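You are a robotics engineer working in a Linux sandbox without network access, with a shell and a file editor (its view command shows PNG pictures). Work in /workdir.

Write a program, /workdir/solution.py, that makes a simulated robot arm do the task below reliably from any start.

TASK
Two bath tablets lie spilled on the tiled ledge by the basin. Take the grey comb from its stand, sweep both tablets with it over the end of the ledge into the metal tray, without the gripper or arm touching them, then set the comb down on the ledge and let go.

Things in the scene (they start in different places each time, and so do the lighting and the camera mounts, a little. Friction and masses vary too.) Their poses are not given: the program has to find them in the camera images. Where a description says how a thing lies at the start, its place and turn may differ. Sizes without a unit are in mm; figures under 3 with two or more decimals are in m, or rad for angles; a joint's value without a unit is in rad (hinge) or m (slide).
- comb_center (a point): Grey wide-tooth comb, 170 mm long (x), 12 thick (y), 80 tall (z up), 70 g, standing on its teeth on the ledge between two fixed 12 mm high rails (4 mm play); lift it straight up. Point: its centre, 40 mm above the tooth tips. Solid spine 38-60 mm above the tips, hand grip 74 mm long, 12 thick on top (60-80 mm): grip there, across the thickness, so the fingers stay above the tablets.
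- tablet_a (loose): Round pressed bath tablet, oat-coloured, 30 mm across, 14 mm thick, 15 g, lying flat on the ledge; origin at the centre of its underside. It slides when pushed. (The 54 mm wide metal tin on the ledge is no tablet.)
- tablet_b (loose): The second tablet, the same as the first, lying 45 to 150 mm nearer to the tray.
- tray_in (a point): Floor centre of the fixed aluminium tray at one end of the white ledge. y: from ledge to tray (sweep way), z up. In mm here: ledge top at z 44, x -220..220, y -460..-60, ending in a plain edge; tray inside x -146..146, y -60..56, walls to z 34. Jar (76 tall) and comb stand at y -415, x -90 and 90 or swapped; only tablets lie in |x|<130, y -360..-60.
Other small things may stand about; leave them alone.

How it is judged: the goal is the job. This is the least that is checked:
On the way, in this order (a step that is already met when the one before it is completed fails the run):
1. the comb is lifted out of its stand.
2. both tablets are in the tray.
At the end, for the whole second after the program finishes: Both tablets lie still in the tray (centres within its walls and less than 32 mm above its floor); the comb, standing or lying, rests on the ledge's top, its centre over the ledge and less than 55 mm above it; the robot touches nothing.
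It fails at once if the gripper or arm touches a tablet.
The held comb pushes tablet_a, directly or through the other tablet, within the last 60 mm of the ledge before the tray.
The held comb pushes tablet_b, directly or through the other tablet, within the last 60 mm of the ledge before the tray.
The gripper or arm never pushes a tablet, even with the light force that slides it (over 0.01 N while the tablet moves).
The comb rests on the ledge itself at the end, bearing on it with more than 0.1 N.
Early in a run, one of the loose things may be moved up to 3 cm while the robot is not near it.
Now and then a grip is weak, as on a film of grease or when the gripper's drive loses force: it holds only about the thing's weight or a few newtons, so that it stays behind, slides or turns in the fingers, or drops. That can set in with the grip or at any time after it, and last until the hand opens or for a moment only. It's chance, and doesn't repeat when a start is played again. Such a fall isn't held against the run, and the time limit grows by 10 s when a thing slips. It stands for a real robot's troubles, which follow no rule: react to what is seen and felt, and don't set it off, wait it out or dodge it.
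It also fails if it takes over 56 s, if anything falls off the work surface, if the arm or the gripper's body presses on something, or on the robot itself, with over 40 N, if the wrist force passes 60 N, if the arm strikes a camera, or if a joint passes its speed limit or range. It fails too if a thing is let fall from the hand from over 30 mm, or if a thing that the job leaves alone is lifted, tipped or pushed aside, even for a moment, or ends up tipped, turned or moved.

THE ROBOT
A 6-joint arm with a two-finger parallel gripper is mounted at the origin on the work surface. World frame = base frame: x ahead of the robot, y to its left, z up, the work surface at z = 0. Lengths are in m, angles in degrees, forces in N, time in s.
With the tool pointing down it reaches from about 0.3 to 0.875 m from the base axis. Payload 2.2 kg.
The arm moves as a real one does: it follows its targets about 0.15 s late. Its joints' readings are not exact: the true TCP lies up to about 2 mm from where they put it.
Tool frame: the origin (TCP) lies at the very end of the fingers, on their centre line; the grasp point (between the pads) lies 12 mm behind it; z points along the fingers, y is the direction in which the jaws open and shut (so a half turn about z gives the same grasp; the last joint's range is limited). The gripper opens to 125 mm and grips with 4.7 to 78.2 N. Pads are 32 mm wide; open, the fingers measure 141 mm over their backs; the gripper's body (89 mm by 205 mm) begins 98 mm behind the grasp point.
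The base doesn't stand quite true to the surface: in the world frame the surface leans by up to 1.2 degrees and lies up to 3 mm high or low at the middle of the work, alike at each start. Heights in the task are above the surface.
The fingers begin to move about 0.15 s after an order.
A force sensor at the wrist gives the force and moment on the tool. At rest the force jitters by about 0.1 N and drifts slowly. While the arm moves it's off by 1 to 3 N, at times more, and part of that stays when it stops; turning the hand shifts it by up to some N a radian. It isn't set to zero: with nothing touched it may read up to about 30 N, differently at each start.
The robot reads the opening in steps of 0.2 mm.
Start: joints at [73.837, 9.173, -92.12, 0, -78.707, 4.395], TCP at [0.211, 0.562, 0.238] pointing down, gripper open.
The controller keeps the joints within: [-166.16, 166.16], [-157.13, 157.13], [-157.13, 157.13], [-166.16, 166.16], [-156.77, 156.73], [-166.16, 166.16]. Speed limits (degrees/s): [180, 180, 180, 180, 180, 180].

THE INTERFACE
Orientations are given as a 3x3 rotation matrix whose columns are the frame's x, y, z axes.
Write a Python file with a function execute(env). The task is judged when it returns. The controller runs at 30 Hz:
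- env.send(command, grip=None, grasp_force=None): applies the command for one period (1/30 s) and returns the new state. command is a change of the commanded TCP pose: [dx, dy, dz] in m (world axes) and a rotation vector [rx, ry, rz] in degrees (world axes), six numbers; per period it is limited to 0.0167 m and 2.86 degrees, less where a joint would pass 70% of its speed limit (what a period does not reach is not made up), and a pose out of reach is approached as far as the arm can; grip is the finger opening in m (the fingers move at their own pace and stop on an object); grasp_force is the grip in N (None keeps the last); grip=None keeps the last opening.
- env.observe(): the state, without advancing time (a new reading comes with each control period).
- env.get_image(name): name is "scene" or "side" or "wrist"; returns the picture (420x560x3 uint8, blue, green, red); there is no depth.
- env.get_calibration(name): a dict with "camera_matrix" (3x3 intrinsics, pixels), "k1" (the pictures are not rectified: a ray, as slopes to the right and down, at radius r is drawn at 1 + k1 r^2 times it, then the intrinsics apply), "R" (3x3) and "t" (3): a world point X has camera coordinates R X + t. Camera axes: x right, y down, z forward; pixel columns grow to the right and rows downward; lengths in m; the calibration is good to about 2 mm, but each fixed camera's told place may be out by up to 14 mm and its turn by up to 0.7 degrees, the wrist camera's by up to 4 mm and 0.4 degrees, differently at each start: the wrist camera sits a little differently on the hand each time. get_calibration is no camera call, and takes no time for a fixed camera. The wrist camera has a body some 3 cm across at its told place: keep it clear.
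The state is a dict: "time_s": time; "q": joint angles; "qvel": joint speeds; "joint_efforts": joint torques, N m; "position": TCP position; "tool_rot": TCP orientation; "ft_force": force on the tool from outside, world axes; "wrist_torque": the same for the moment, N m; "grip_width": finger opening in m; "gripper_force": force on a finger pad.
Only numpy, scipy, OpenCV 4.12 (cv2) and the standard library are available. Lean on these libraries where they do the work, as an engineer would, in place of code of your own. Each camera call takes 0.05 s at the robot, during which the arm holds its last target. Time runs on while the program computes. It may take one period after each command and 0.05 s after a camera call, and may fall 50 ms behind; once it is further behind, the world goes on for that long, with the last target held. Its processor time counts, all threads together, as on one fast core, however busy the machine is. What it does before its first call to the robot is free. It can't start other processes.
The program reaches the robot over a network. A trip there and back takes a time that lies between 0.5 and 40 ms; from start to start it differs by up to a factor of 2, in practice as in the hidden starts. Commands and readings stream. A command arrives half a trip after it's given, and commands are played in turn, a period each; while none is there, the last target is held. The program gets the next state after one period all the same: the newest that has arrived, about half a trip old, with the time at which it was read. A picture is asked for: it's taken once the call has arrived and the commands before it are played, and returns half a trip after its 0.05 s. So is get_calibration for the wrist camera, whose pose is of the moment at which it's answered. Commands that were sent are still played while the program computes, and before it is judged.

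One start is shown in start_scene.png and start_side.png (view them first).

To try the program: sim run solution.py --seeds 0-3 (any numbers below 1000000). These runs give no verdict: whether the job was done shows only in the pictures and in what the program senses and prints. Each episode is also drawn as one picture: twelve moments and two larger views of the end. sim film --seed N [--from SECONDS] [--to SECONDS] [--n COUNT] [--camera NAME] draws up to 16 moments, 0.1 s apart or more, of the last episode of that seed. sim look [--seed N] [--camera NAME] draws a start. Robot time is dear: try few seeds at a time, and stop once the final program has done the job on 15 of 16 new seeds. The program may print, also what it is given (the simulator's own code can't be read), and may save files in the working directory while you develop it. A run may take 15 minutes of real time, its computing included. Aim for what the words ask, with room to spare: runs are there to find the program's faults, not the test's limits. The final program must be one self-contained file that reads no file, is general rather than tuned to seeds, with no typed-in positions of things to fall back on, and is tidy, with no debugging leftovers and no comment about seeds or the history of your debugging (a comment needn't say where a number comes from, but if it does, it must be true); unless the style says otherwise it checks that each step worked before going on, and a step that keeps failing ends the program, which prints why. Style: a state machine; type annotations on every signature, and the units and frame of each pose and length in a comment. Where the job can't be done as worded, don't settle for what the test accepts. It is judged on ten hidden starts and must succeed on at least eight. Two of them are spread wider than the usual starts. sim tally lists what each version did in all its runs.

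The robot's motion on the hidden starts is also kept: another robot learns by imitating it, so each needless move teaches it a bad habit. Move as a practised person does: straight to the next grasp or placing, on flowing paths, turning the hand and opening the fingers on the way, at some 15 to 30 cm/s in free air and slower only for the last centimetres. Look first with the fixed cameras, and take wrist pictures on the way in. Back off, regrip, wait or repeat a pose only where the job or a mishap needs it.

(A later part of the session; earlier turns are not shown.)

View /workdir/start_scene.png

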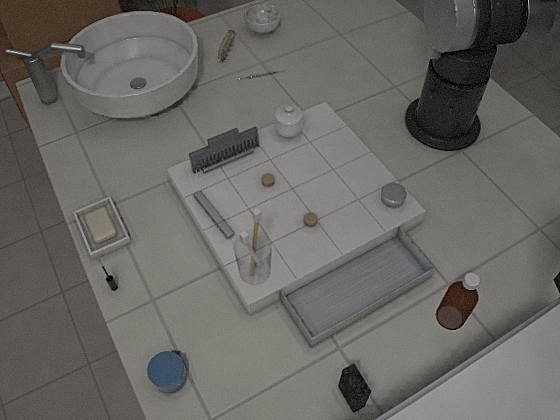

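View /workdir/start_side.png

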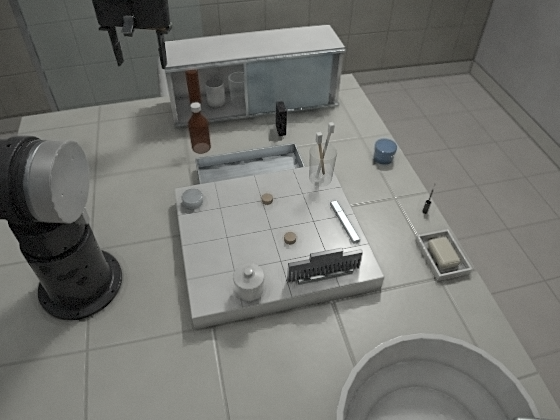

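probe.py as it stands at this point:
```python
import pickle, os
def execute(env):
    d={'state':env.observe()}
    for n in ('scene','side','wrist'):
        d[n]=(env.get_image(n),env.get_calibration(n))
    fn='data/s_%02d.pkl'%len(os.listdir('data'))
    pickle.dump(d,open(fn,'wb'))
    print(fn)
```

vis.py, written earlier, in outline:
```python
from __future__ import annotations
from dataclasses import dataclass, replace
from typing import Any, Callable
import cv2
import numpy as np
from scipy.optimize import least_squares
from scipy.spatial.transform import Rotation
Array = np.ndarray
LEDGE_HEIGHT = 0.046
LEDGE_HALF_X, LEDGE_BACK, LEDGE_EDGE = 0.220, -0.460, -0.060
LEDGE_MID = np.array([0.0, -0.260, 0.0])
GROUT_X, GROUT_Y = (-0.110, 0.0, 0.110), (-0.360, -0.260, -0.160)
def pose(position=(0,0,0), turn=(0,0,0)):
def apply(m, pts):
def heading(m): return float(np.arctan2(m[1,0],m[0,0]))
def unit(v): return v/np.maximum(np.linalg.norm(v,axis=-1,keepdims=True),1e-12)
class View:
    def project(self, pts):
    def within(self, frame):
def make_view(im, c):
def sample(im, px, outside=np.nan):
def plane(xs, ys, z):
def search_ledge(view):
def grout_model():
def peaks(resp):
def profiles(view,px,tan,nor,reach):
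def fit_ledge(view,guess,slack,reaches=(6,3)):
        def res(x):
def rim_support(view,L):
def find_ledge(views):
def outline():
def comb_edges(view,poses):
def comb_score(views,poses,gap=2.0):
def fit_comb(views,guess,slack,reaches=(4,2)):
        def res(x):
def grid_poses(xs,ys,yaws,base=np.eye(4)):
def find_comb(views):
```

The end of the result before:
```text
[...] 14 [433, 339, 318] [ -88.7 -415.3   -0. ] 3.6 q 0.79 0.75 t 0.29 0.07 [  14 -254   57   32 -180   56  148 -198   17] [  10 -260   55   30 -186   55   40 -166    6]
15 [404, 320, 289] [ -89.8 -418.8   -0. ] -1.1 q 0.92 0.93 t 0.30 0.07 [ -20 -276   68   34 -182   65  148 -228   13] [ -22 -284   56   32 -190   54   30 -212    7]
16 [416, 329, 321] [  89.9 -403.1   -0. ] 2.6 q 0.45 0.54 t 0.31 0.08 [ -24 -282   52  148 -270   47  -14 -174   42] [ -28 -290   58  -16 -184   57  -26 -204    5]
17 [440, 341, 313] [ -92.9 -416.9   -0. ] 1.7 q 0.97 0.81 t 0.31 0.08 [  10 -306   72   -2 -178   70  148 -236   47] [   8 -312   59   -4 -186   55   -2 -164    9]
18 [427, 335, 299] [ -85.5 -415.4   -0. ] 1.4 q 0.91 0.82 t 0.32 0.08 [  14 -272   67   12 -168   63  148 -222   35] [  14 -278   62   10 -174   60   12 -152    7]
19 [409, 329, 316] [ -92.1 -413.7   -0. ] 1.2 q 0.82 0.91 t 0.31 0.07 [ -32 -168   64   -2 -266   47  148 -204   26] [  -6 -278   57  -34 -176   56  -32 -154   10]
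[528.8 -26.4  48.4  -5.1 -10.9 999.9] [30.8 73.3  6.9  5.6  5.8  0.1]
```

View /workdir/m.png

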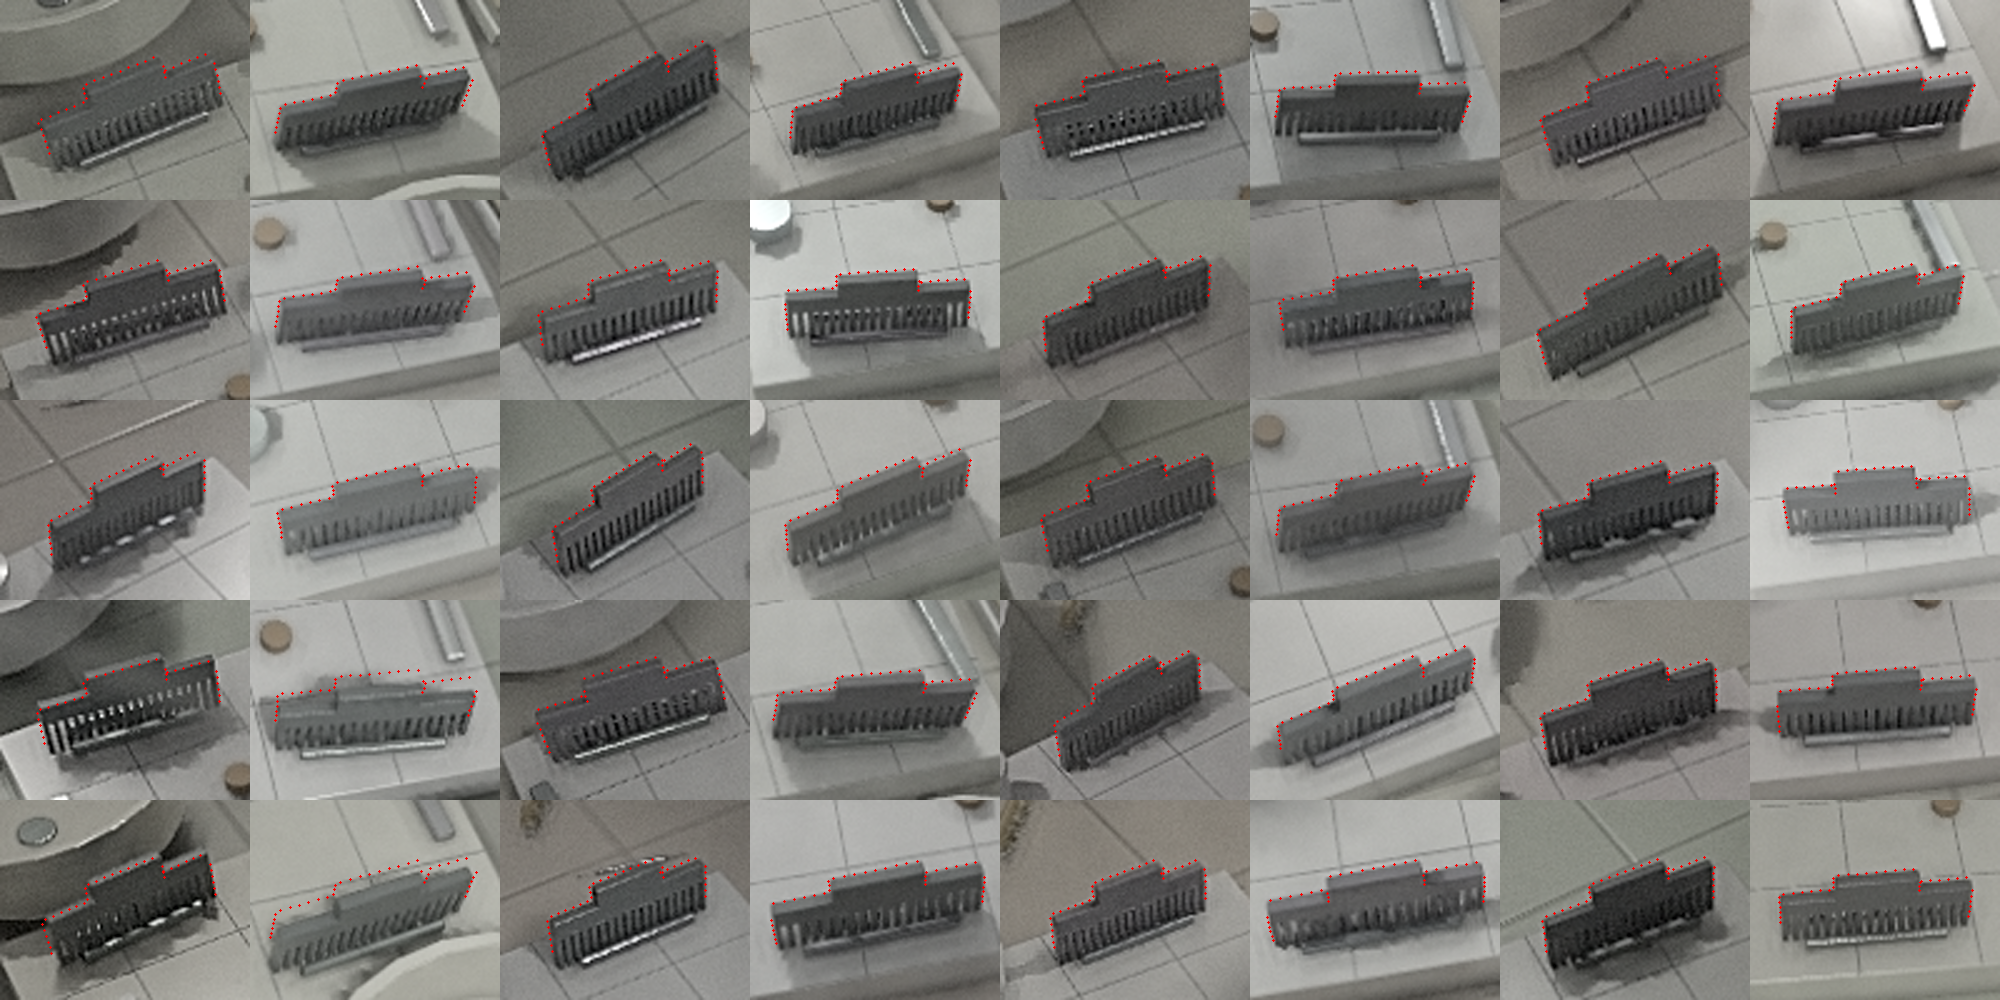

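```bash
cd /workdir; mkdir -p w; cat > mot.py <<'E'

import pickle,os
class Arm:
    def __init__(s,env):
        s.env=env; s.state=env.observe(); s.cmd=s.tool(); s.log=[]; s.pics=[]; s.grip=None; s.force=None
    def tool(s):
        m=np.eye(4); m[:3,:3]=s.state['tool_rot']; m[:3,3]=s.state['position']; return m
    def send(s,m):
        s.state=s.env.send(np.r_[m[:3,3]-s.cmd[:3,3],Rotation.from_matrix(m[:3,:3]@s.cmd[:3,:3].T).as_rotvec(degrees=True)],s.grip,s.force); s.cmd=m; s.log.append((m,s.state))
    def go(s,g,T,stop=None,shots=()):
        a=s.cmd.copy(); rv=Rotation.from_matrix(g[:3,:3]@a[:3,:3].T).as_rotvec(); n=int(T*30)
        for i in range(1,n+1):
            u=i/n; u=u*u*(3-2*u) if stop is None else u
            m=pose(turn=u*rv)@a; m[:3,3]=a[:3,3]+u*(g-a)[:3,3]; s.send(m)
            if i in shots: s.shot('moving')
            if stop and stop(): return True
    def shot(s,tag,cams=('wrist',)):
        for c in cams:
            c0=s.env.get_calibration(c); s0=s.env.observe(); im=s.env.get_image(c); s1=s.env.observe(); c1=s.env.get_calibration(c)
            s.pics.append((tag,c,im,c0,c1,s0,s1,s.env.observe()))
DOWN=pose(turn=[np.pi,0,0])
E
cat vis.py mot.py > probe.py; cat >> probe.py <<'E'
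def execute(env):
    a=Arm(env)
    vs=[make_view(env.get_image(c),env.get_calibration(c)) for c in ('scene','side')]
    Ls,_=find_ledge(vs); (C,q),_=find_comb([v.within(L) for v,L in zip(vs,Ls)])
    L=pose((Ls[0]+Ls[1])[:3,3]/2,[0,0,(heading(Ls[0])+heading(Ls[1]))/2]); L[2,3]=.047
    print(env.observe()['time_s'])
    a.grip=.05
    a.go(L@C@pose([0,0.15,.19])@DOWN,3.0,shots=(60,75)); a.go(a.cmd,.4); a.shot('far')
    a.go(L@C@pose([0,0.04,.14])@DOWN,.8); a.go(a.cmd,.4); a.shot('mid')
    a.go(L@C@pose([0,0,.105])@DOWN,.6); a.go(a.cmd,.4); a.shot('near')
    pickle.dump((L,C,a.pics,a.log),open('w/%02d.pkl'%len(os.listdir('w')),'wb'))
E
for s in 5 12 16; do sim run probe.py --seeds $s; done
cat > t2.py <<'E'
from vis import *
import pickle
np.set_printoptions(precision=1,suppress=True,linewidth=200)
o=[]
for s in range(3):
    L,C,pics,log=pickle.load(open(f'w/{s:02d}.pkl','rb'))
    o.append(np.hstack([p[2] for p in pics if p is not pics[1]]))
    for p in pics:
        print(p[0],[x['time_s'] for x in p[5:]],end=' ')
        for c in p[3:5]:
            v=make_view(p[2],c); M,n,e=fit_ledge(v,L,FIXED_SLACK*2,(20,8,3)); print(apply(M,C[:3,3])*1e3,M[:3,2]*1e3,'%.2f'%np.degrees(heading(M)),n,'%.2f'%e,end='')
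        print()
    print((log[-1][0][:3,3]-log[-1][1]['position'])*1e3)
cv2.imwrite('m.png',np.vstack(o))
E
python3 t2.py
```

View /workdir/m.png

```text
seed 5: ran (7.77 s, 0.45 s of it while the program computed)
  peaks (forces smoothed over 0.04 s; joint_speed as a share of its limit): {'wrist_N': 2.61, 'joint_speed': 0.19}
  printed:
    0.5583
seed 5 drawn, picture: /workdir/pics/film_23_5.png
1 run
seed 12: ran (7.79 s, 0.45 s of it while the program computed)
  peaks (forces smoothed over 0.04 s; joint_speed as a share of its limit): {'wrist_N': 3.65, 'joint_speed': 0.25}
  printed:
    0.5583
seed 12 drawn, picture: /workdir/pics/film_24_12.png
1 run
seed 16: ran (7.79 s, 0.43 s of it while the program computed)
  peaks (forces smoothed over 0.04 s; joint_speed as a share of its limit): {'wrist_N': 4.19, 'joint_speed': 0.28}
  printed:
    0.5417
seed 16 drawn, picture: /workdir/pics/film_25_16.png
1 run
moving [2.5583, 2.6167, 2.6167] [463.2 -78.1  48.6] [ -9.3  -8.5 999.9] -2.98 136 0.05[459.5 -93.9  48.7] [ -9.7  -7.7 999.9] -5.08 136 0.05
moving [3.125, 3.175, 3.1833] [463.1 -79.7  48.5] [ -8.7  -7.6 999.9] -3.08 126 0.07[463.  -89.3  48.5] [ -8.7  -7.  999.9] -4.54 126 0.07
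far [4.0833, 4.1333, 4.1417] [463.2 -81.4  48.6] [ -8.6  -6.8 999.9] -3.29 150 0.05[463.2 -81.4  48.6] [ -8.6  -6.8 999.9] -3.30 150 0.04
mid [5.3417, 5.4, 5.4] [463.6 -81.5  48.3] [ -7.7  -6.8 999.9] -3.30 131 0.06[463.5 -81.5  48.2] [ -7.4  -6.8 999.9] -3.30 132 0.05
near [6.4083, 6.4583, 6.4667] [463.7 -81.5  48.1] [-10.   -6.2 999.9] -3.28 86 0.08[463.8 -81.5  48.1] [-10.1  -6.1 999.9] -3.27 86 0.08
[-1.3  0.1 -0.6]
moving [2.5667, 2.625, 2.625] [ 590.6 -212.1   51.7] [ -6.1  -9.8 999.9] -4.70 146 0.06[ 588.4 -232.9   51.8] [ -6.7  -9.  999.9] -6.82 147 0.06
moving [3.1333, 3.1917, 3.1917] [ 591.6 -211.7   40.3] [ -74.3 -123.4  989.6] -5.21 93 0.43[ 594.1 -224.2   40.4] [ -77.3 -119.6  989.8] -6.66 95 0.43
far [4.1, 4.1583, 4.1583] [ 592.2 -212.    52.6] [  -4.7   -7.2 1000. ] -4.64 101 0.09[ 592.1 -212.    52.8] [  -6.5   -4.4 1000. ] -4.64 102 0.08
mid [5.3667, 5.425, 5.425] [ 592.5 -212.3   52.6] [ -7.9  -7.7 999.9] -4.60 92 0.09[ 592.6 -212.2   52.2] [ -3.9 -10.8 999.9] -4.62 88 0.11
near [6.4333, 6.4917, 6.4917] [ 591.7 -212.8   54.4] [-49.1   2.  998.8] -5.13 59 0.51[ 592.8 -212.5   52.9] [ -7.6  -7.1 999.9] -4.60 75 0.09
[-1.   0.  -0.5]
moving [2.5583, 2.6083, 2.6167] [ 613.5 -288.    52.5] [  -6.8   -5.1 1000. ] -2.06 140 0.06[ 612.  -314.2   52.7] [  -7.2   -3.8 1000. ] -4.19 140 0.06
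moving [3.125, 3.1833, 3.1833] [ 613.3 -288.3   52.1] [  -8.2   -5.  1000. ] -2.13 131 0.04[ 615.7 -302.4   52. ] [  -8.3   -4.7 1000. ] -3.42 131 0.04
far [4.0917, 4.15, 4.15] [ 613.5 -289.6   45.7] [-120.2   -3.3  992.7] -2.45 71 0.31[ 613.5 -289.7   45.7] [-120.4   -3.8  992.7] -2.47 70 0.30
mid [5.3667, 5.4167, 5.425] [ 614.4 -289.6   51. ] [  -2.3   -5.6 1000. ] -2.32 105 0.10[ 614.6 -289.6   51.2] [  -3.1   -5.3 1000. ] -2.31 103 0.09
near [6.4333, 6.4917, 6.4917] [ 614.6 -289.6   51.3] [  -5.3   -3.9 1000. ] -2.34 85 0.08[ 614.7 -289.6   51.1] [  -6.9   -4.9 1000. ] -2.36 82 0.11
[-1.1  0.1 -0.6]
```

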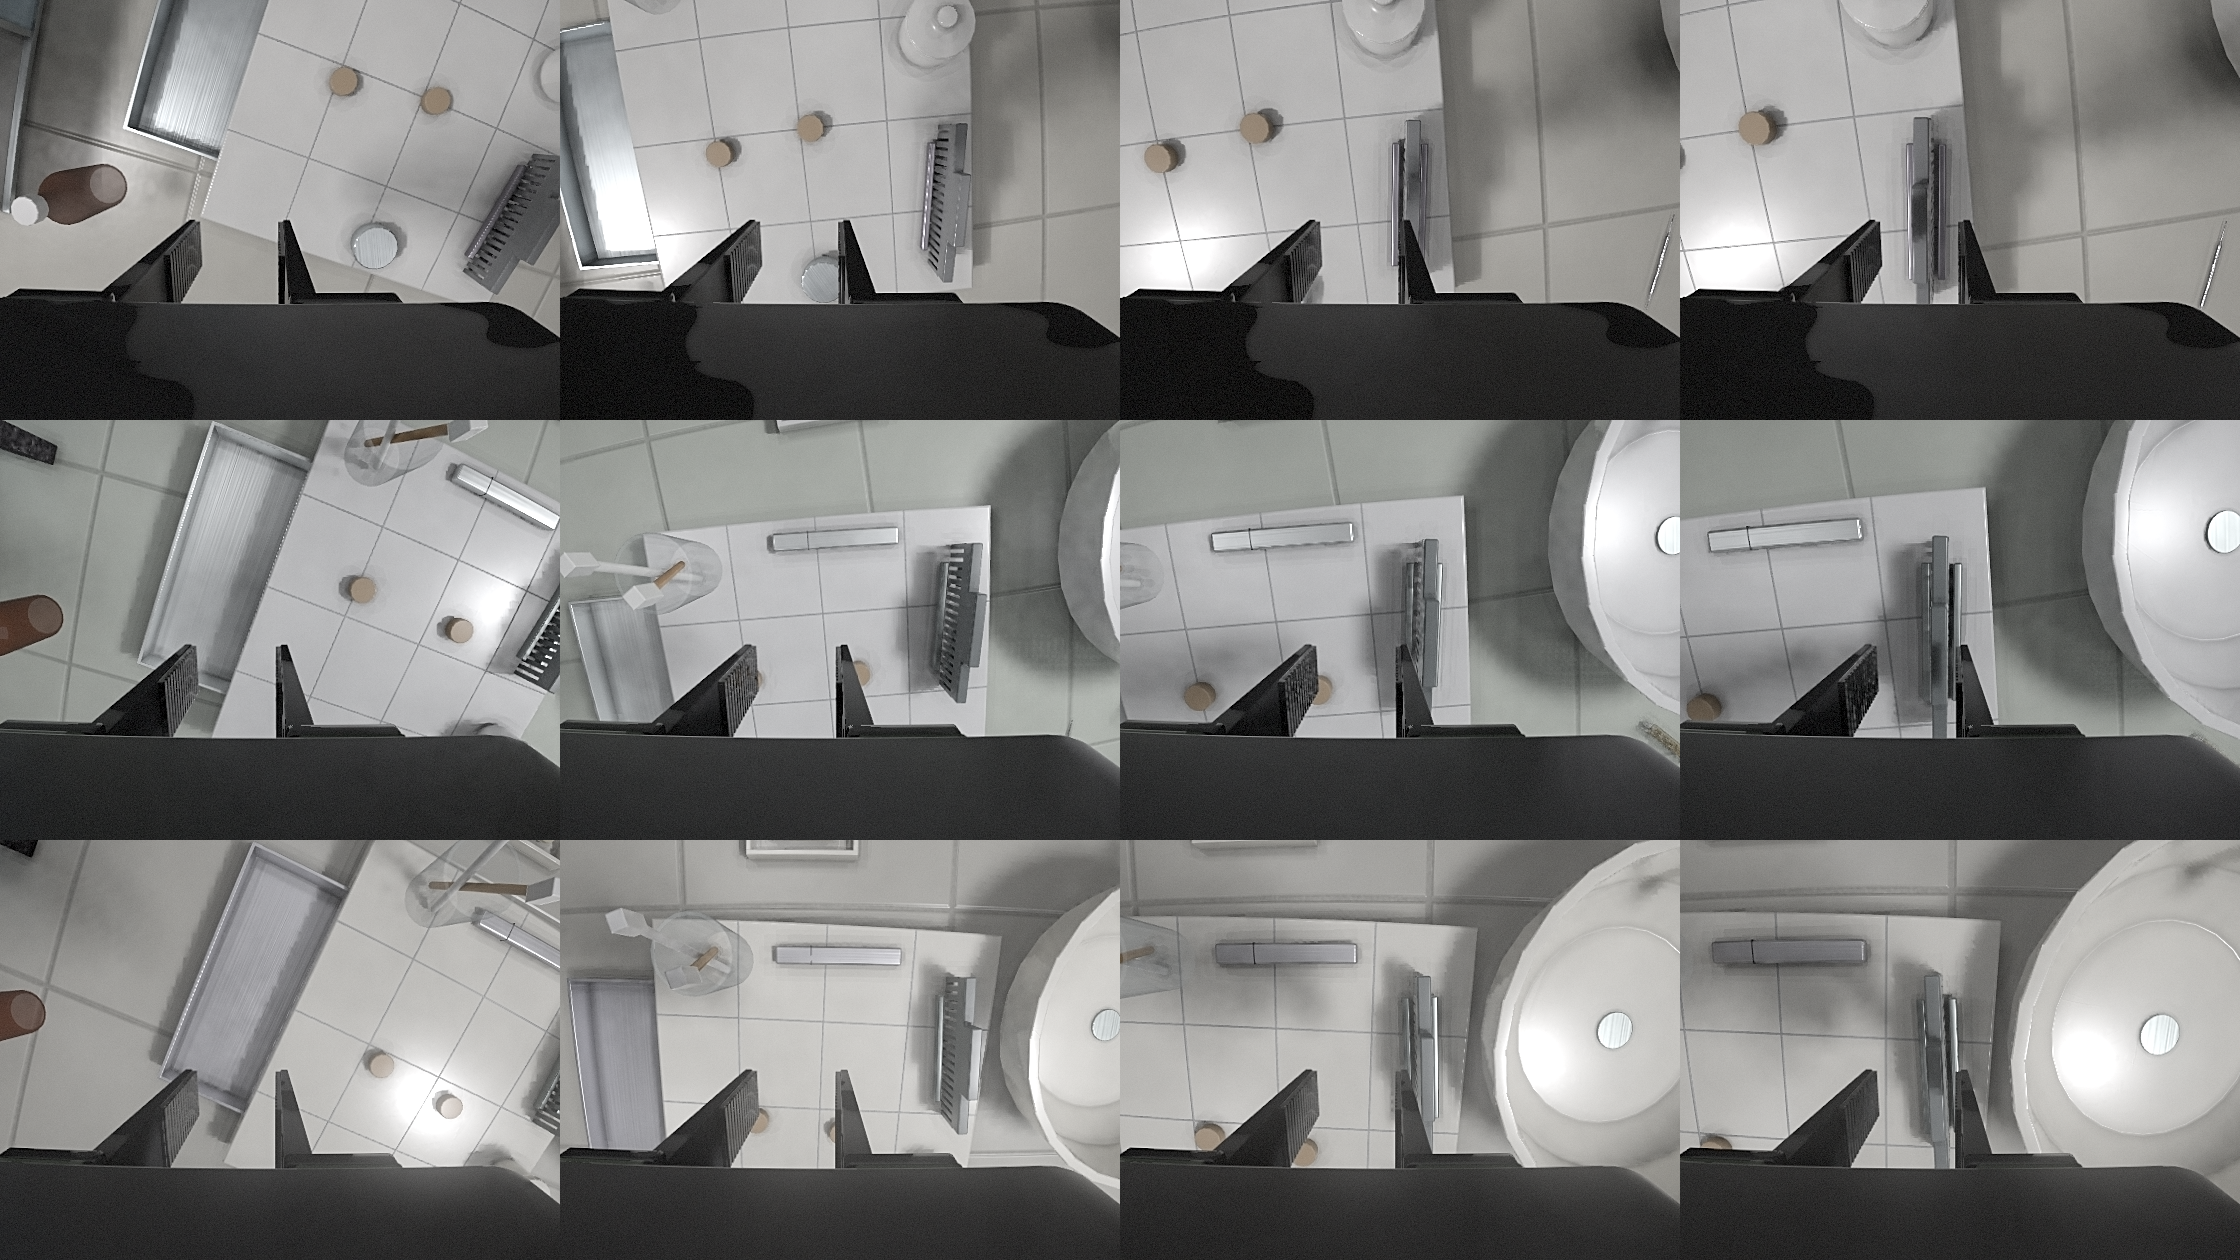

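```bash
cd /workdir; cat > t3.py <<'E'
from vis import *
import pickle
o=[]
for s in range(3):
    L,C,pics,log=pickle.load(open(f'w/{s:02d}.pkl','rb'))
    r=[]
    for p in (pics[2],pics[4]):
        st=p[5];T=np.eye(4);T[:3,:3]=st['tool_rot'];T[:3,3]=st['position']
        v=make_view(p[2],p[3]).within(T); w=st['grip_width']/2; print(w)
        im=cv2.resize((255*(p[2][200:330,130:330]/255.)**.6).astype(np.uint8),None,fx=5,fy=5,interpolation=cv2.INTER_CUBIC)
        for q in v.project(np.array([[x,y,z] for x in(-.016,.016) for y in (-w,w) for z in (0,-.024)])):
            cv2.circle(im,tuple(((q-[130,200]+.5)*5).astype(int).tolist()),3,(0,0,255),-1)
        r.append(im)
    o.append(np.hstack(r))
cv2.imwrite('m.png',np.vstack(o))
E
python3 t3.py
```

View /workdir/m.png

View /workdir/pics/film_25_16.png

```text
0.025019
0.025019
0.025019
0.025019
0.025019
0.025019
```

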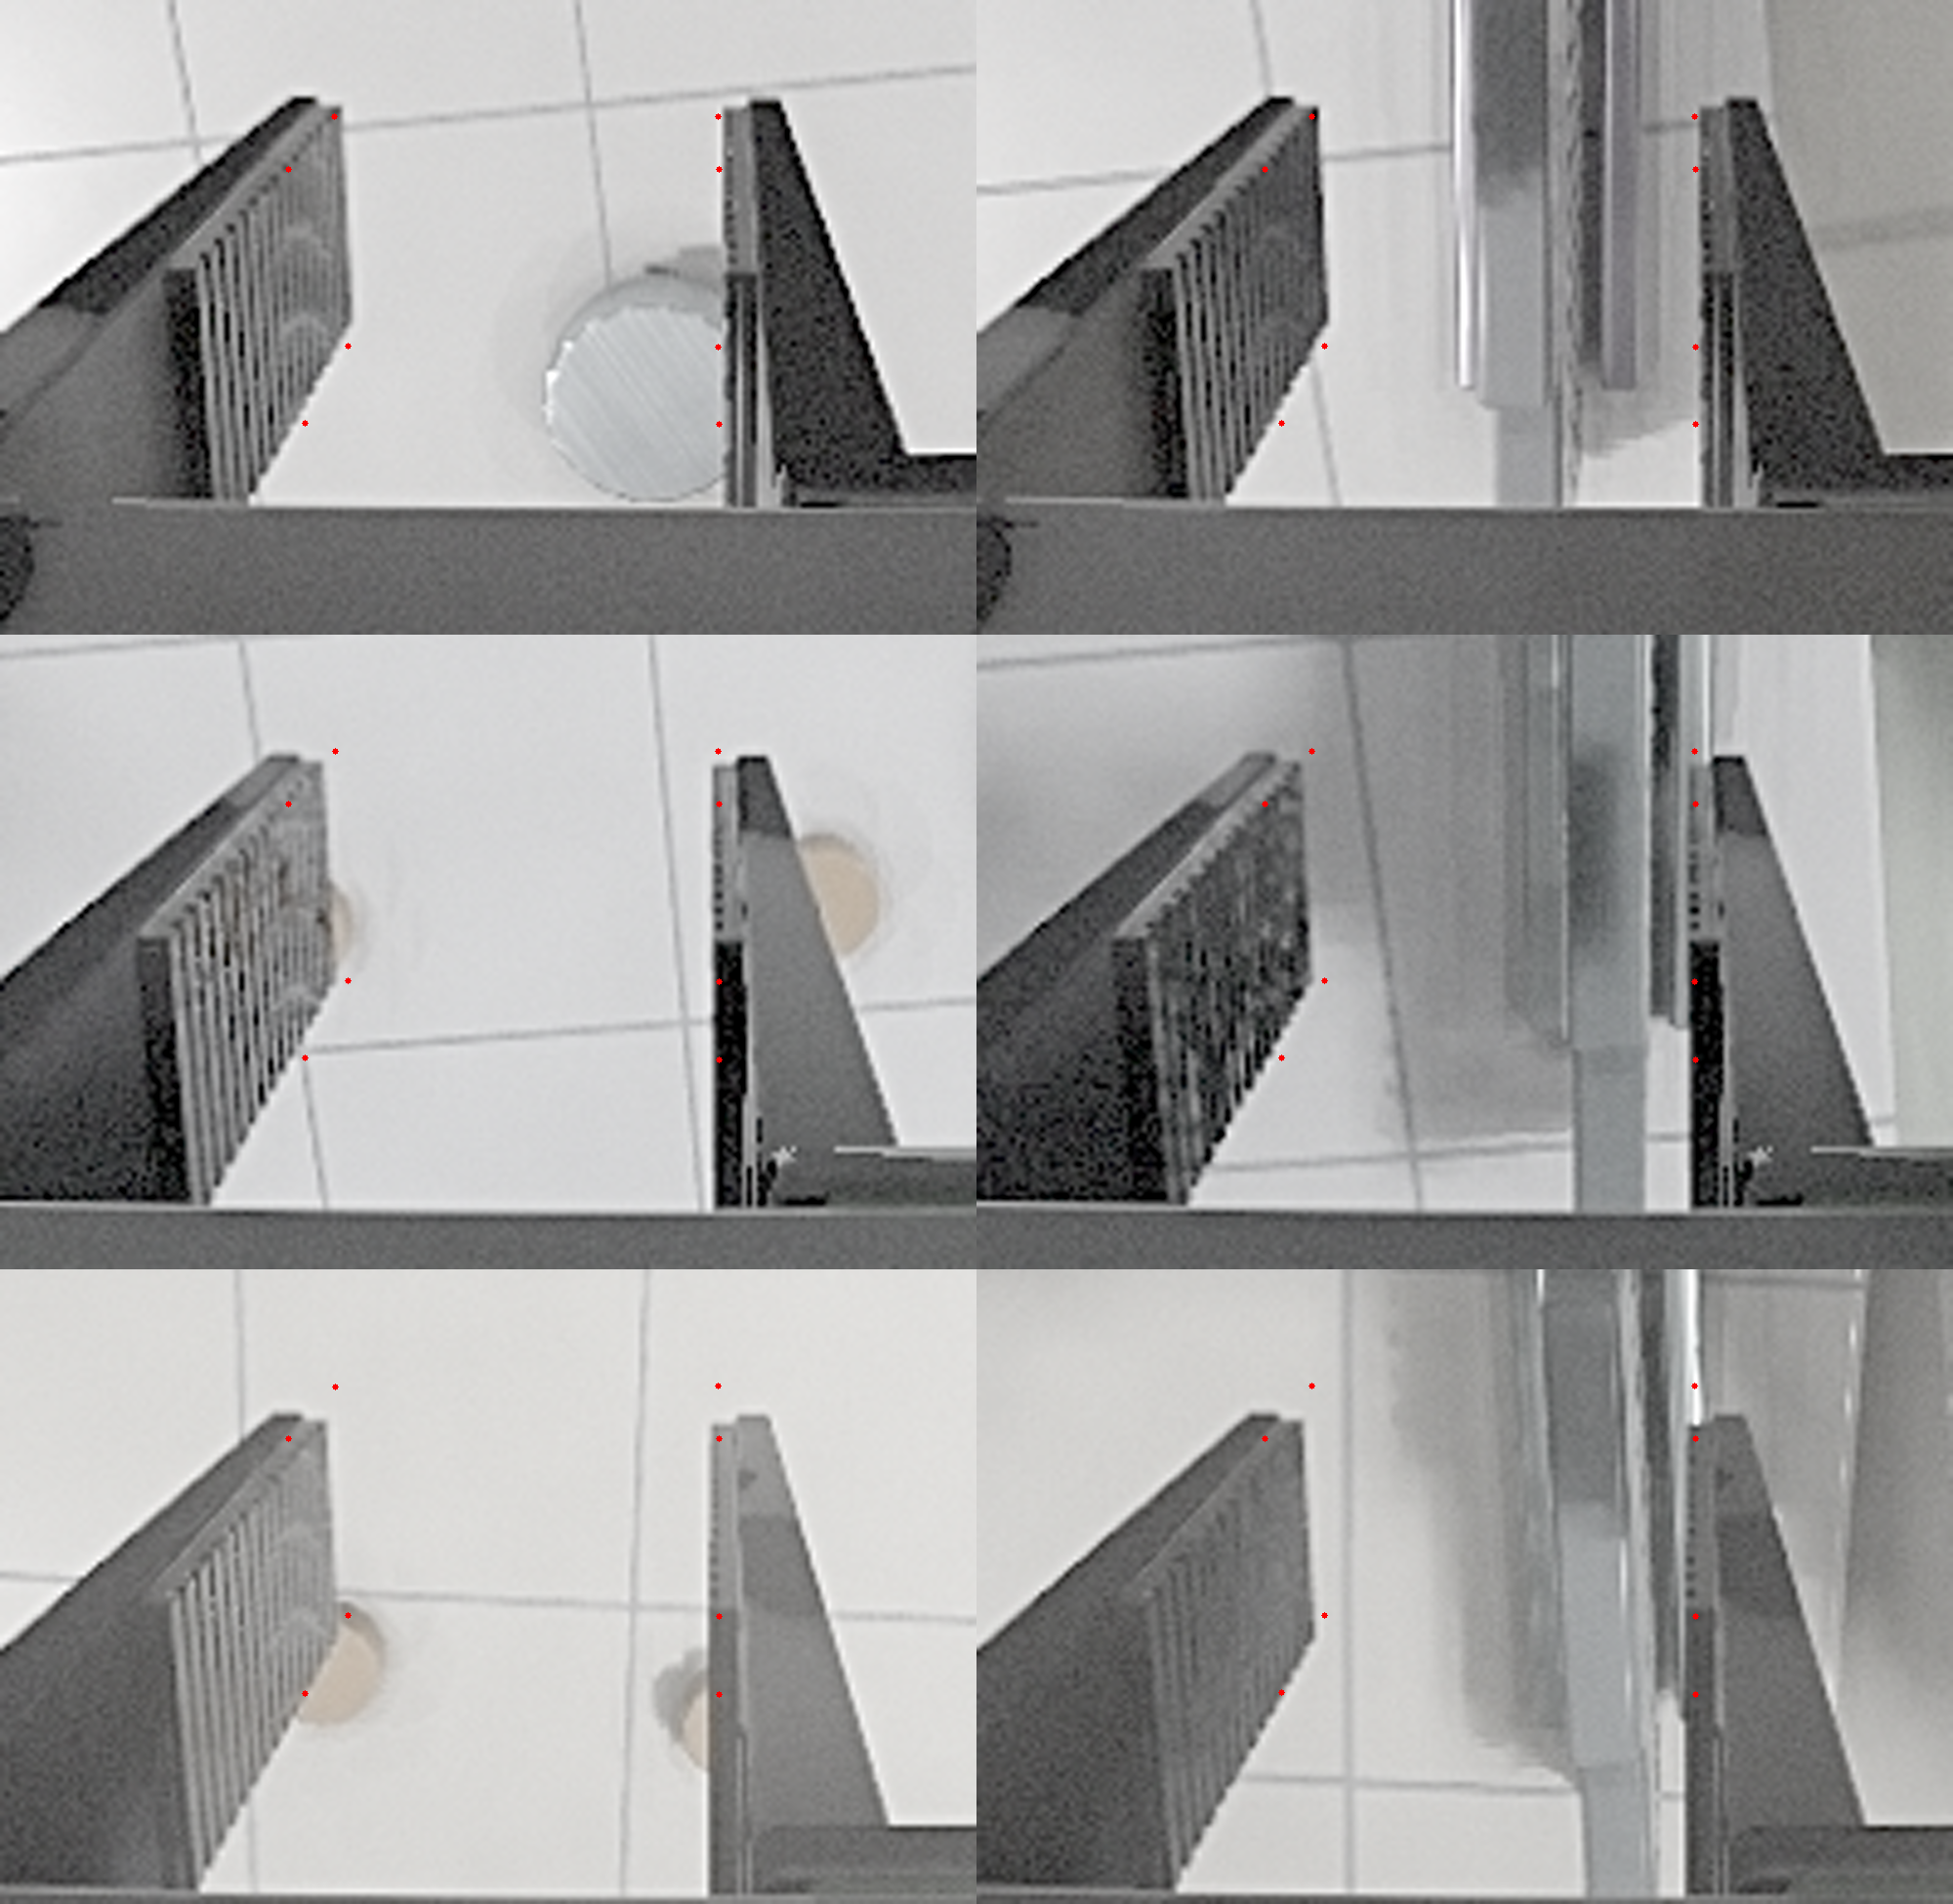

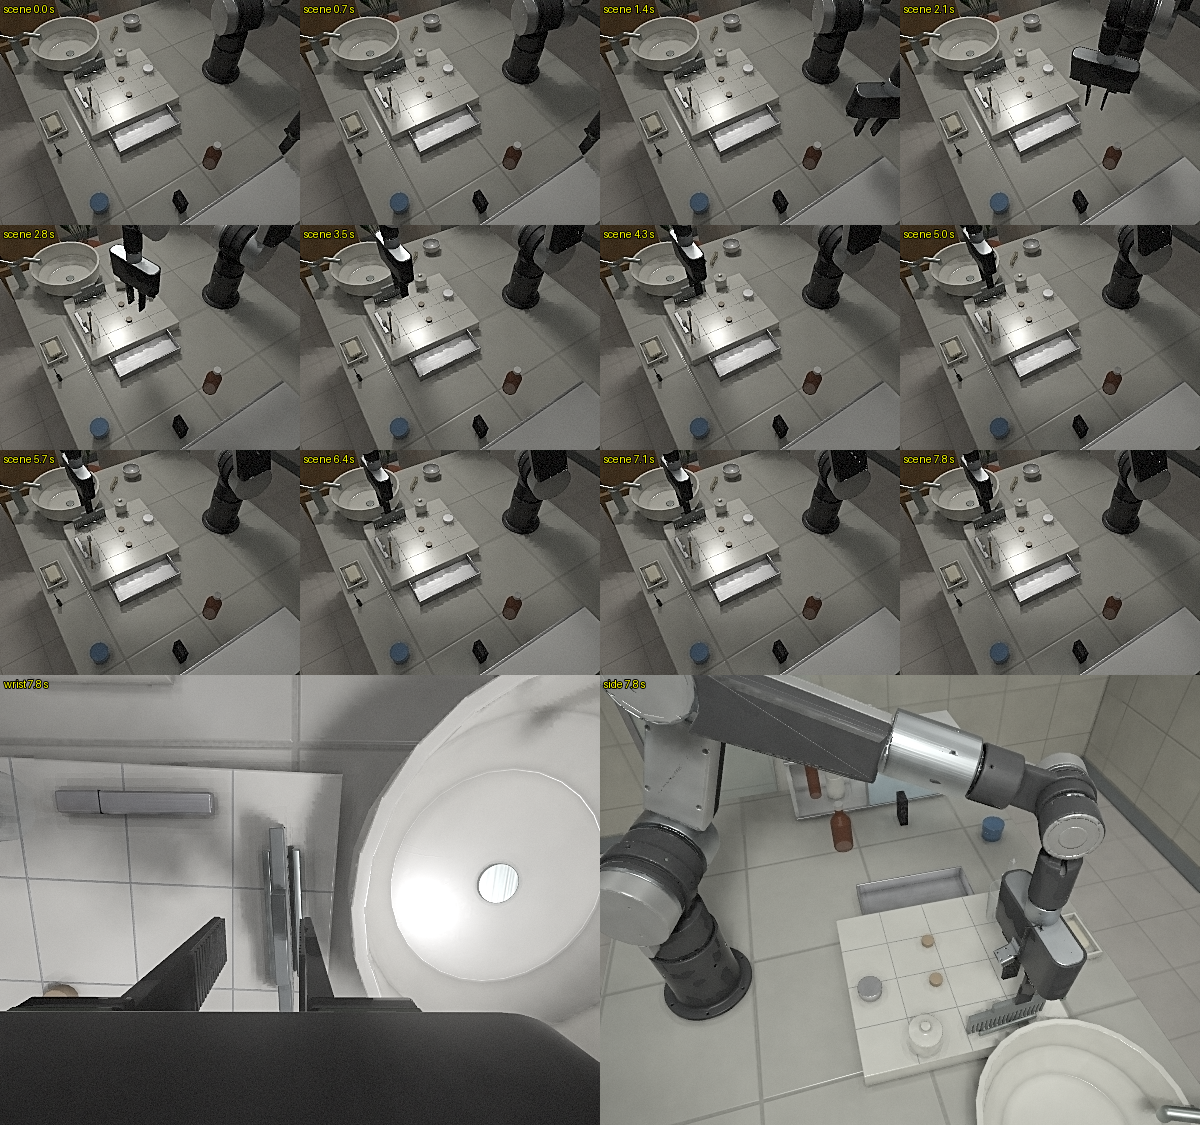

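```bash
cd /workdir; python3 -c "
import pickle,numpy as np
np.set_printoptions(precision=1,suppress=True,linewidth=200)
L,C,pics,log=pickle.load(open('w/02.pkl','rb'))
for m,s in log[::4]: print('%.2f'%s['time_s'],m[:3,3]*1e3,(s['position']-m[:3,3])*1e3,s['ft_force'],'%.1f'%(s['grip_width']*1e3),s['q'])
"
```

```text
0.57 [209.9 561.8 238.3] [-0.1  0.3  0. ] [ 4.3 -1.   4.6] 125.1 [ 73.8   9.2 -92.1   0.1 -78.7   4.4]
0.71 [213.4 555.8 238.3] [-3.6  6.2  0.5] [ 3.7 -1.1  4.2] 124.7 [ 73.8   9.1 -92.1   0.1 -78.7   4.4]
0.84 [221.3 542.4 238.2] [-7.7 14.3  1.5] [ 3.9 -0.1  3.7] 97.3 [ 73.4   8.5 -92.7   0.1 -78.7   4.5]
0.97 [233.  522.4 238.2] [-11.6  20.6   0.8] [ 4.3 -0.7  3.7] 61.3 [ 72.3   7.2 -94.2   0.  -78.5   4.7]
1.11 [248.2 496.5 238.2] [-14.9  26.8   0.8] [ 4.2 -0.2  5.7] 50.6 [ 70.6   5.3 -96.3   0.  -78.4   4.9]
1.24 [266.4 465.4 238.1] [-18.   32.5   1. ] [ 3.8 -2.2  5.1] 50.0 [ 68.2   3.  -98.7   0.  -78.2   5.1]
1.38 [287.2 429.9 238. ] [-20.8  37.6   1.4] [ 3.9 -0.8  4.2] 50.0 [  65.2    0.4 -101.4   -0.   -78.2    5.1]
1.51 [310.2 390.7 238. ] [-23.1  42.1   1.7] [ 2.8 -0.9  4.1] 50.0 [  61.5   -2.4 -104.1   -0.   -78.2    4.9]
1.64 [334.9 348.6 237.9] [-24.6  46.3   1.9] [ 2.6 -2.   4.7] 50.0 [  57.1   -5.  -106.5   -0.   -78.2    4.2]
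1.77 [360.9 304.2 237.8] [-25.9  49.    2.1] [0.8 0.1 4.7] 50.0 [  52.    -7.3 -108.6   -0.   -78.3    3.2]
1.91 [387.7 258.4 237.7] [-26.8  50.9   2.2] [4.2 1.  4. ] 50.0 [  46.2   -9.  -110.2   -0.   -78.5    1.7]
2.04 [415.  211.8 237.6] [-27.3  51.9   2.2] [4.  0.7 4.9] 50.0 [  39.9  -10.  -111.    -0.1  -78.6   -0.1]
2.17 [442.3 165.2 237.6] [-27.5  51.8   2.1] [ 4.2 -0.5  4.9] 50.0 [  33.3  -10.1 -111.2   -0.1  -78.6   -2. ]
2.31 [469.2 119.4 237.5] [-29.1  50.2   1.2] [3.4 1.6 5.8] 50.0 [  26.7   -9.3 -110.6   -0.1  -78.6   -4. ]
2.44 [495.2  75.  237.4] [-28.6  48.8   1.3] [0.3 0.  4.9] 50.0 [  20.4   -7.7 -109.1   -0.1  -78.4   -5.8]
2.65 [519.9  32.9 237.3] [-14.5  23.5   0.9] [ 3.5 -4.2  5. ] 50.0 [  11.7   -3.9 -105.7   -0.3  -78.1   -7.8]
2.78 [542.9  -6.3 237.2] [-23.6  38.4   1. ] [0.7 3.1 3.1] 50.0 [   8.7   -2.1 -104.    -0.1  -78.1   -8.5]
2.92 [563.7 -41.8 237.2] [-23.6  38.8   1.1] [4.5 1.4 4.5] 50.0 [   4.7    0.7 -101.2   -0.1  -78.1   -9.1]
3.05 [581.9 -72.9 237.1] [-20.7  34.5   0.7] [-1.2  0.5  4.3] 50.0 [  0.9   3.8 -98.   -0.1 -78.1  -9.4]
3.25 [597.1 -98.8 237.1] [-11.3  16.8  -0.4] [ 0.5 -2.5  4.5] 50.0 [ -3.4   7.9 -93.8  -0.2 -78.2  -9.4]
3.38 [ 608.8 -118.8  237. ] [-12.4  21.2   0.7] [ 0.1 -0.3  6.5] 50.0 [ -4.8   9.7 -91.6  -0.2 -78.6  -9.3]
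3.52 [ 616.6 -132.2  237. ] [-8.7 15.7  0.3] [0.6 0.3 4.5] 50.0 [ -6.5  11.8 -89.3  -0.2 -78.9  -9.1]
3.65 [ 620.1 -138.2  237. ] [-4.1  7.6 -0.2] [ 0.7 -0.6  4.4] 50.0 [ -7.7  13.3 -87.5  -0.2 -79.1  -9. ]
3.78 [ 620.3 -138.4  237. ] [-0.4  1.2 -0.2] [1.2 0.2 4.7] 50.0 [ -8.2  14.1 -86.7  -0.2 -79.2  -8.9]
3.92 [ 620.3 -138.4  237. ] [0.5 0.6 0.3] [0.9 0.8 4.5] 50.0 [ -8.3  14.2 -86.5  -0.1 -79.3  -8.8]
4.05 [ 620.3 -138.4  237. ] [0.8 0.5 0.5] [0.8 0.9 4.5] 50.0 [ -8.3  14.2 -86.4  -0.1 -79.3  -8.8]
4.25 [ 620.3 -143.2  234.9] [0.8 4.8 2.5] [0.6 1.4 4.8] 50.0 [ -8.3  14.2 -86.4  -0.1 -79.3  -8.8]
4.38 [ 620.5 -161.1  226.7] [ 0.4 17.9  8.6] [0.  2.1 5.2] 50.0 [ -8.8  14.5 -86.4  -0.1 -79.2  -9.4]
4.52 [ 620.7 -186.6  215.1] [ 0.7 26.5 12.3] [1.4 1.1 5.3] 50.0 [-10.3  15.3 -86.2  -0.1 -78.5 -10.8]
4.65 [ 620.9 -213.6  202.8] [ 0.4 28.4 12.8] [-0.4  0.9  4.3] 50.0 [-12.5  16.6 -85.9  -0.1 -77.5 -12.9]
4.78 [ 621.1 -236.1  192.6] [ 0.2 24.1 10.7] [0.9 0.9 5.3] 50.0 [-14.8  18.1 -85.4  -0.1 -76.6 -15.1]
4.92 [ 621.2 -247.9  187.3] [ 0.  13.5  5.8] [0.9 0.2 3.5] 50.0 [-16.6  19.5 -84.7  -0.1 -75.8 -16.9]
5.05 [ 621.2 -248.4  187. ] [-0.   2.1  0.6] [ 0.8 -0.7  3.7] 50.0 [-17.6  20.3 -84.3  -0.1 -75.4 -17.9]
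5.18 [ 621.2 -248.4  187. ] [1.  0.6 0.7] [1.1 1.  4.7] 50.0 [-17.7  20.4 -84.2  -0.1 -75.3 -18.2]
5.32 [ 621.2 -248.4  187. ] [1.3 0.5 0.8] [0.7 1.3 4.3] 50.0 [-17.7  20.4 -84.2  -0.1 -75.3 -18.2]
5.53 [ 621.2 -251.4  184.4] [1.4 3.4 3.3] [0.7 1.2 4.7] 50.0 [-17.7  20.4 -84.2  -0.1 -75.3 -18.3]
5.66 [ 621.3 -261.9  175.2] [ 1.7 10.5  9.7] [0.4 1.8 5.6] 50.0 [-18.   20.7 -84.1  -0.1 -75.  -18.6]
5.79 [ 621.4 -275.   163.8] [ 1.2 13.7 12.2] [0.5 0.9 4.4] 50.0 [-18.8  21.6 -84.   -0.1 -74.3 -19.3]
5.92 [ 621.5 -285.5  154.6] [ 0.3 11.2  9.5] [0.4 0.7 4.6] 50.0 [-19.9  22.7 -83.8  -0.1 -73.5 -20.3]
6.06 [ 621.5 -288.4  152. ] [-0.1  3.8  2.9] [0.4 0.9 3.8] 50.0 [-20.7  23.7 -83.5  -0.1 -72.8 -21. ]
6.19 [ 621.5 -288.4  152. ] [0.2 0.2 0.1] [0.4 0.7 4.1] 50.0 [-21.   24.  -83.4  -0.1 -72.6 -21.3]
6.33 [ 621.5 -288.4  152. ] [ 1.3 -0.1  0.8] [0.9 0.9 4.9] 50.0 [-21.   24.  -83.4  -0.1 -72.5 -21.4]
```

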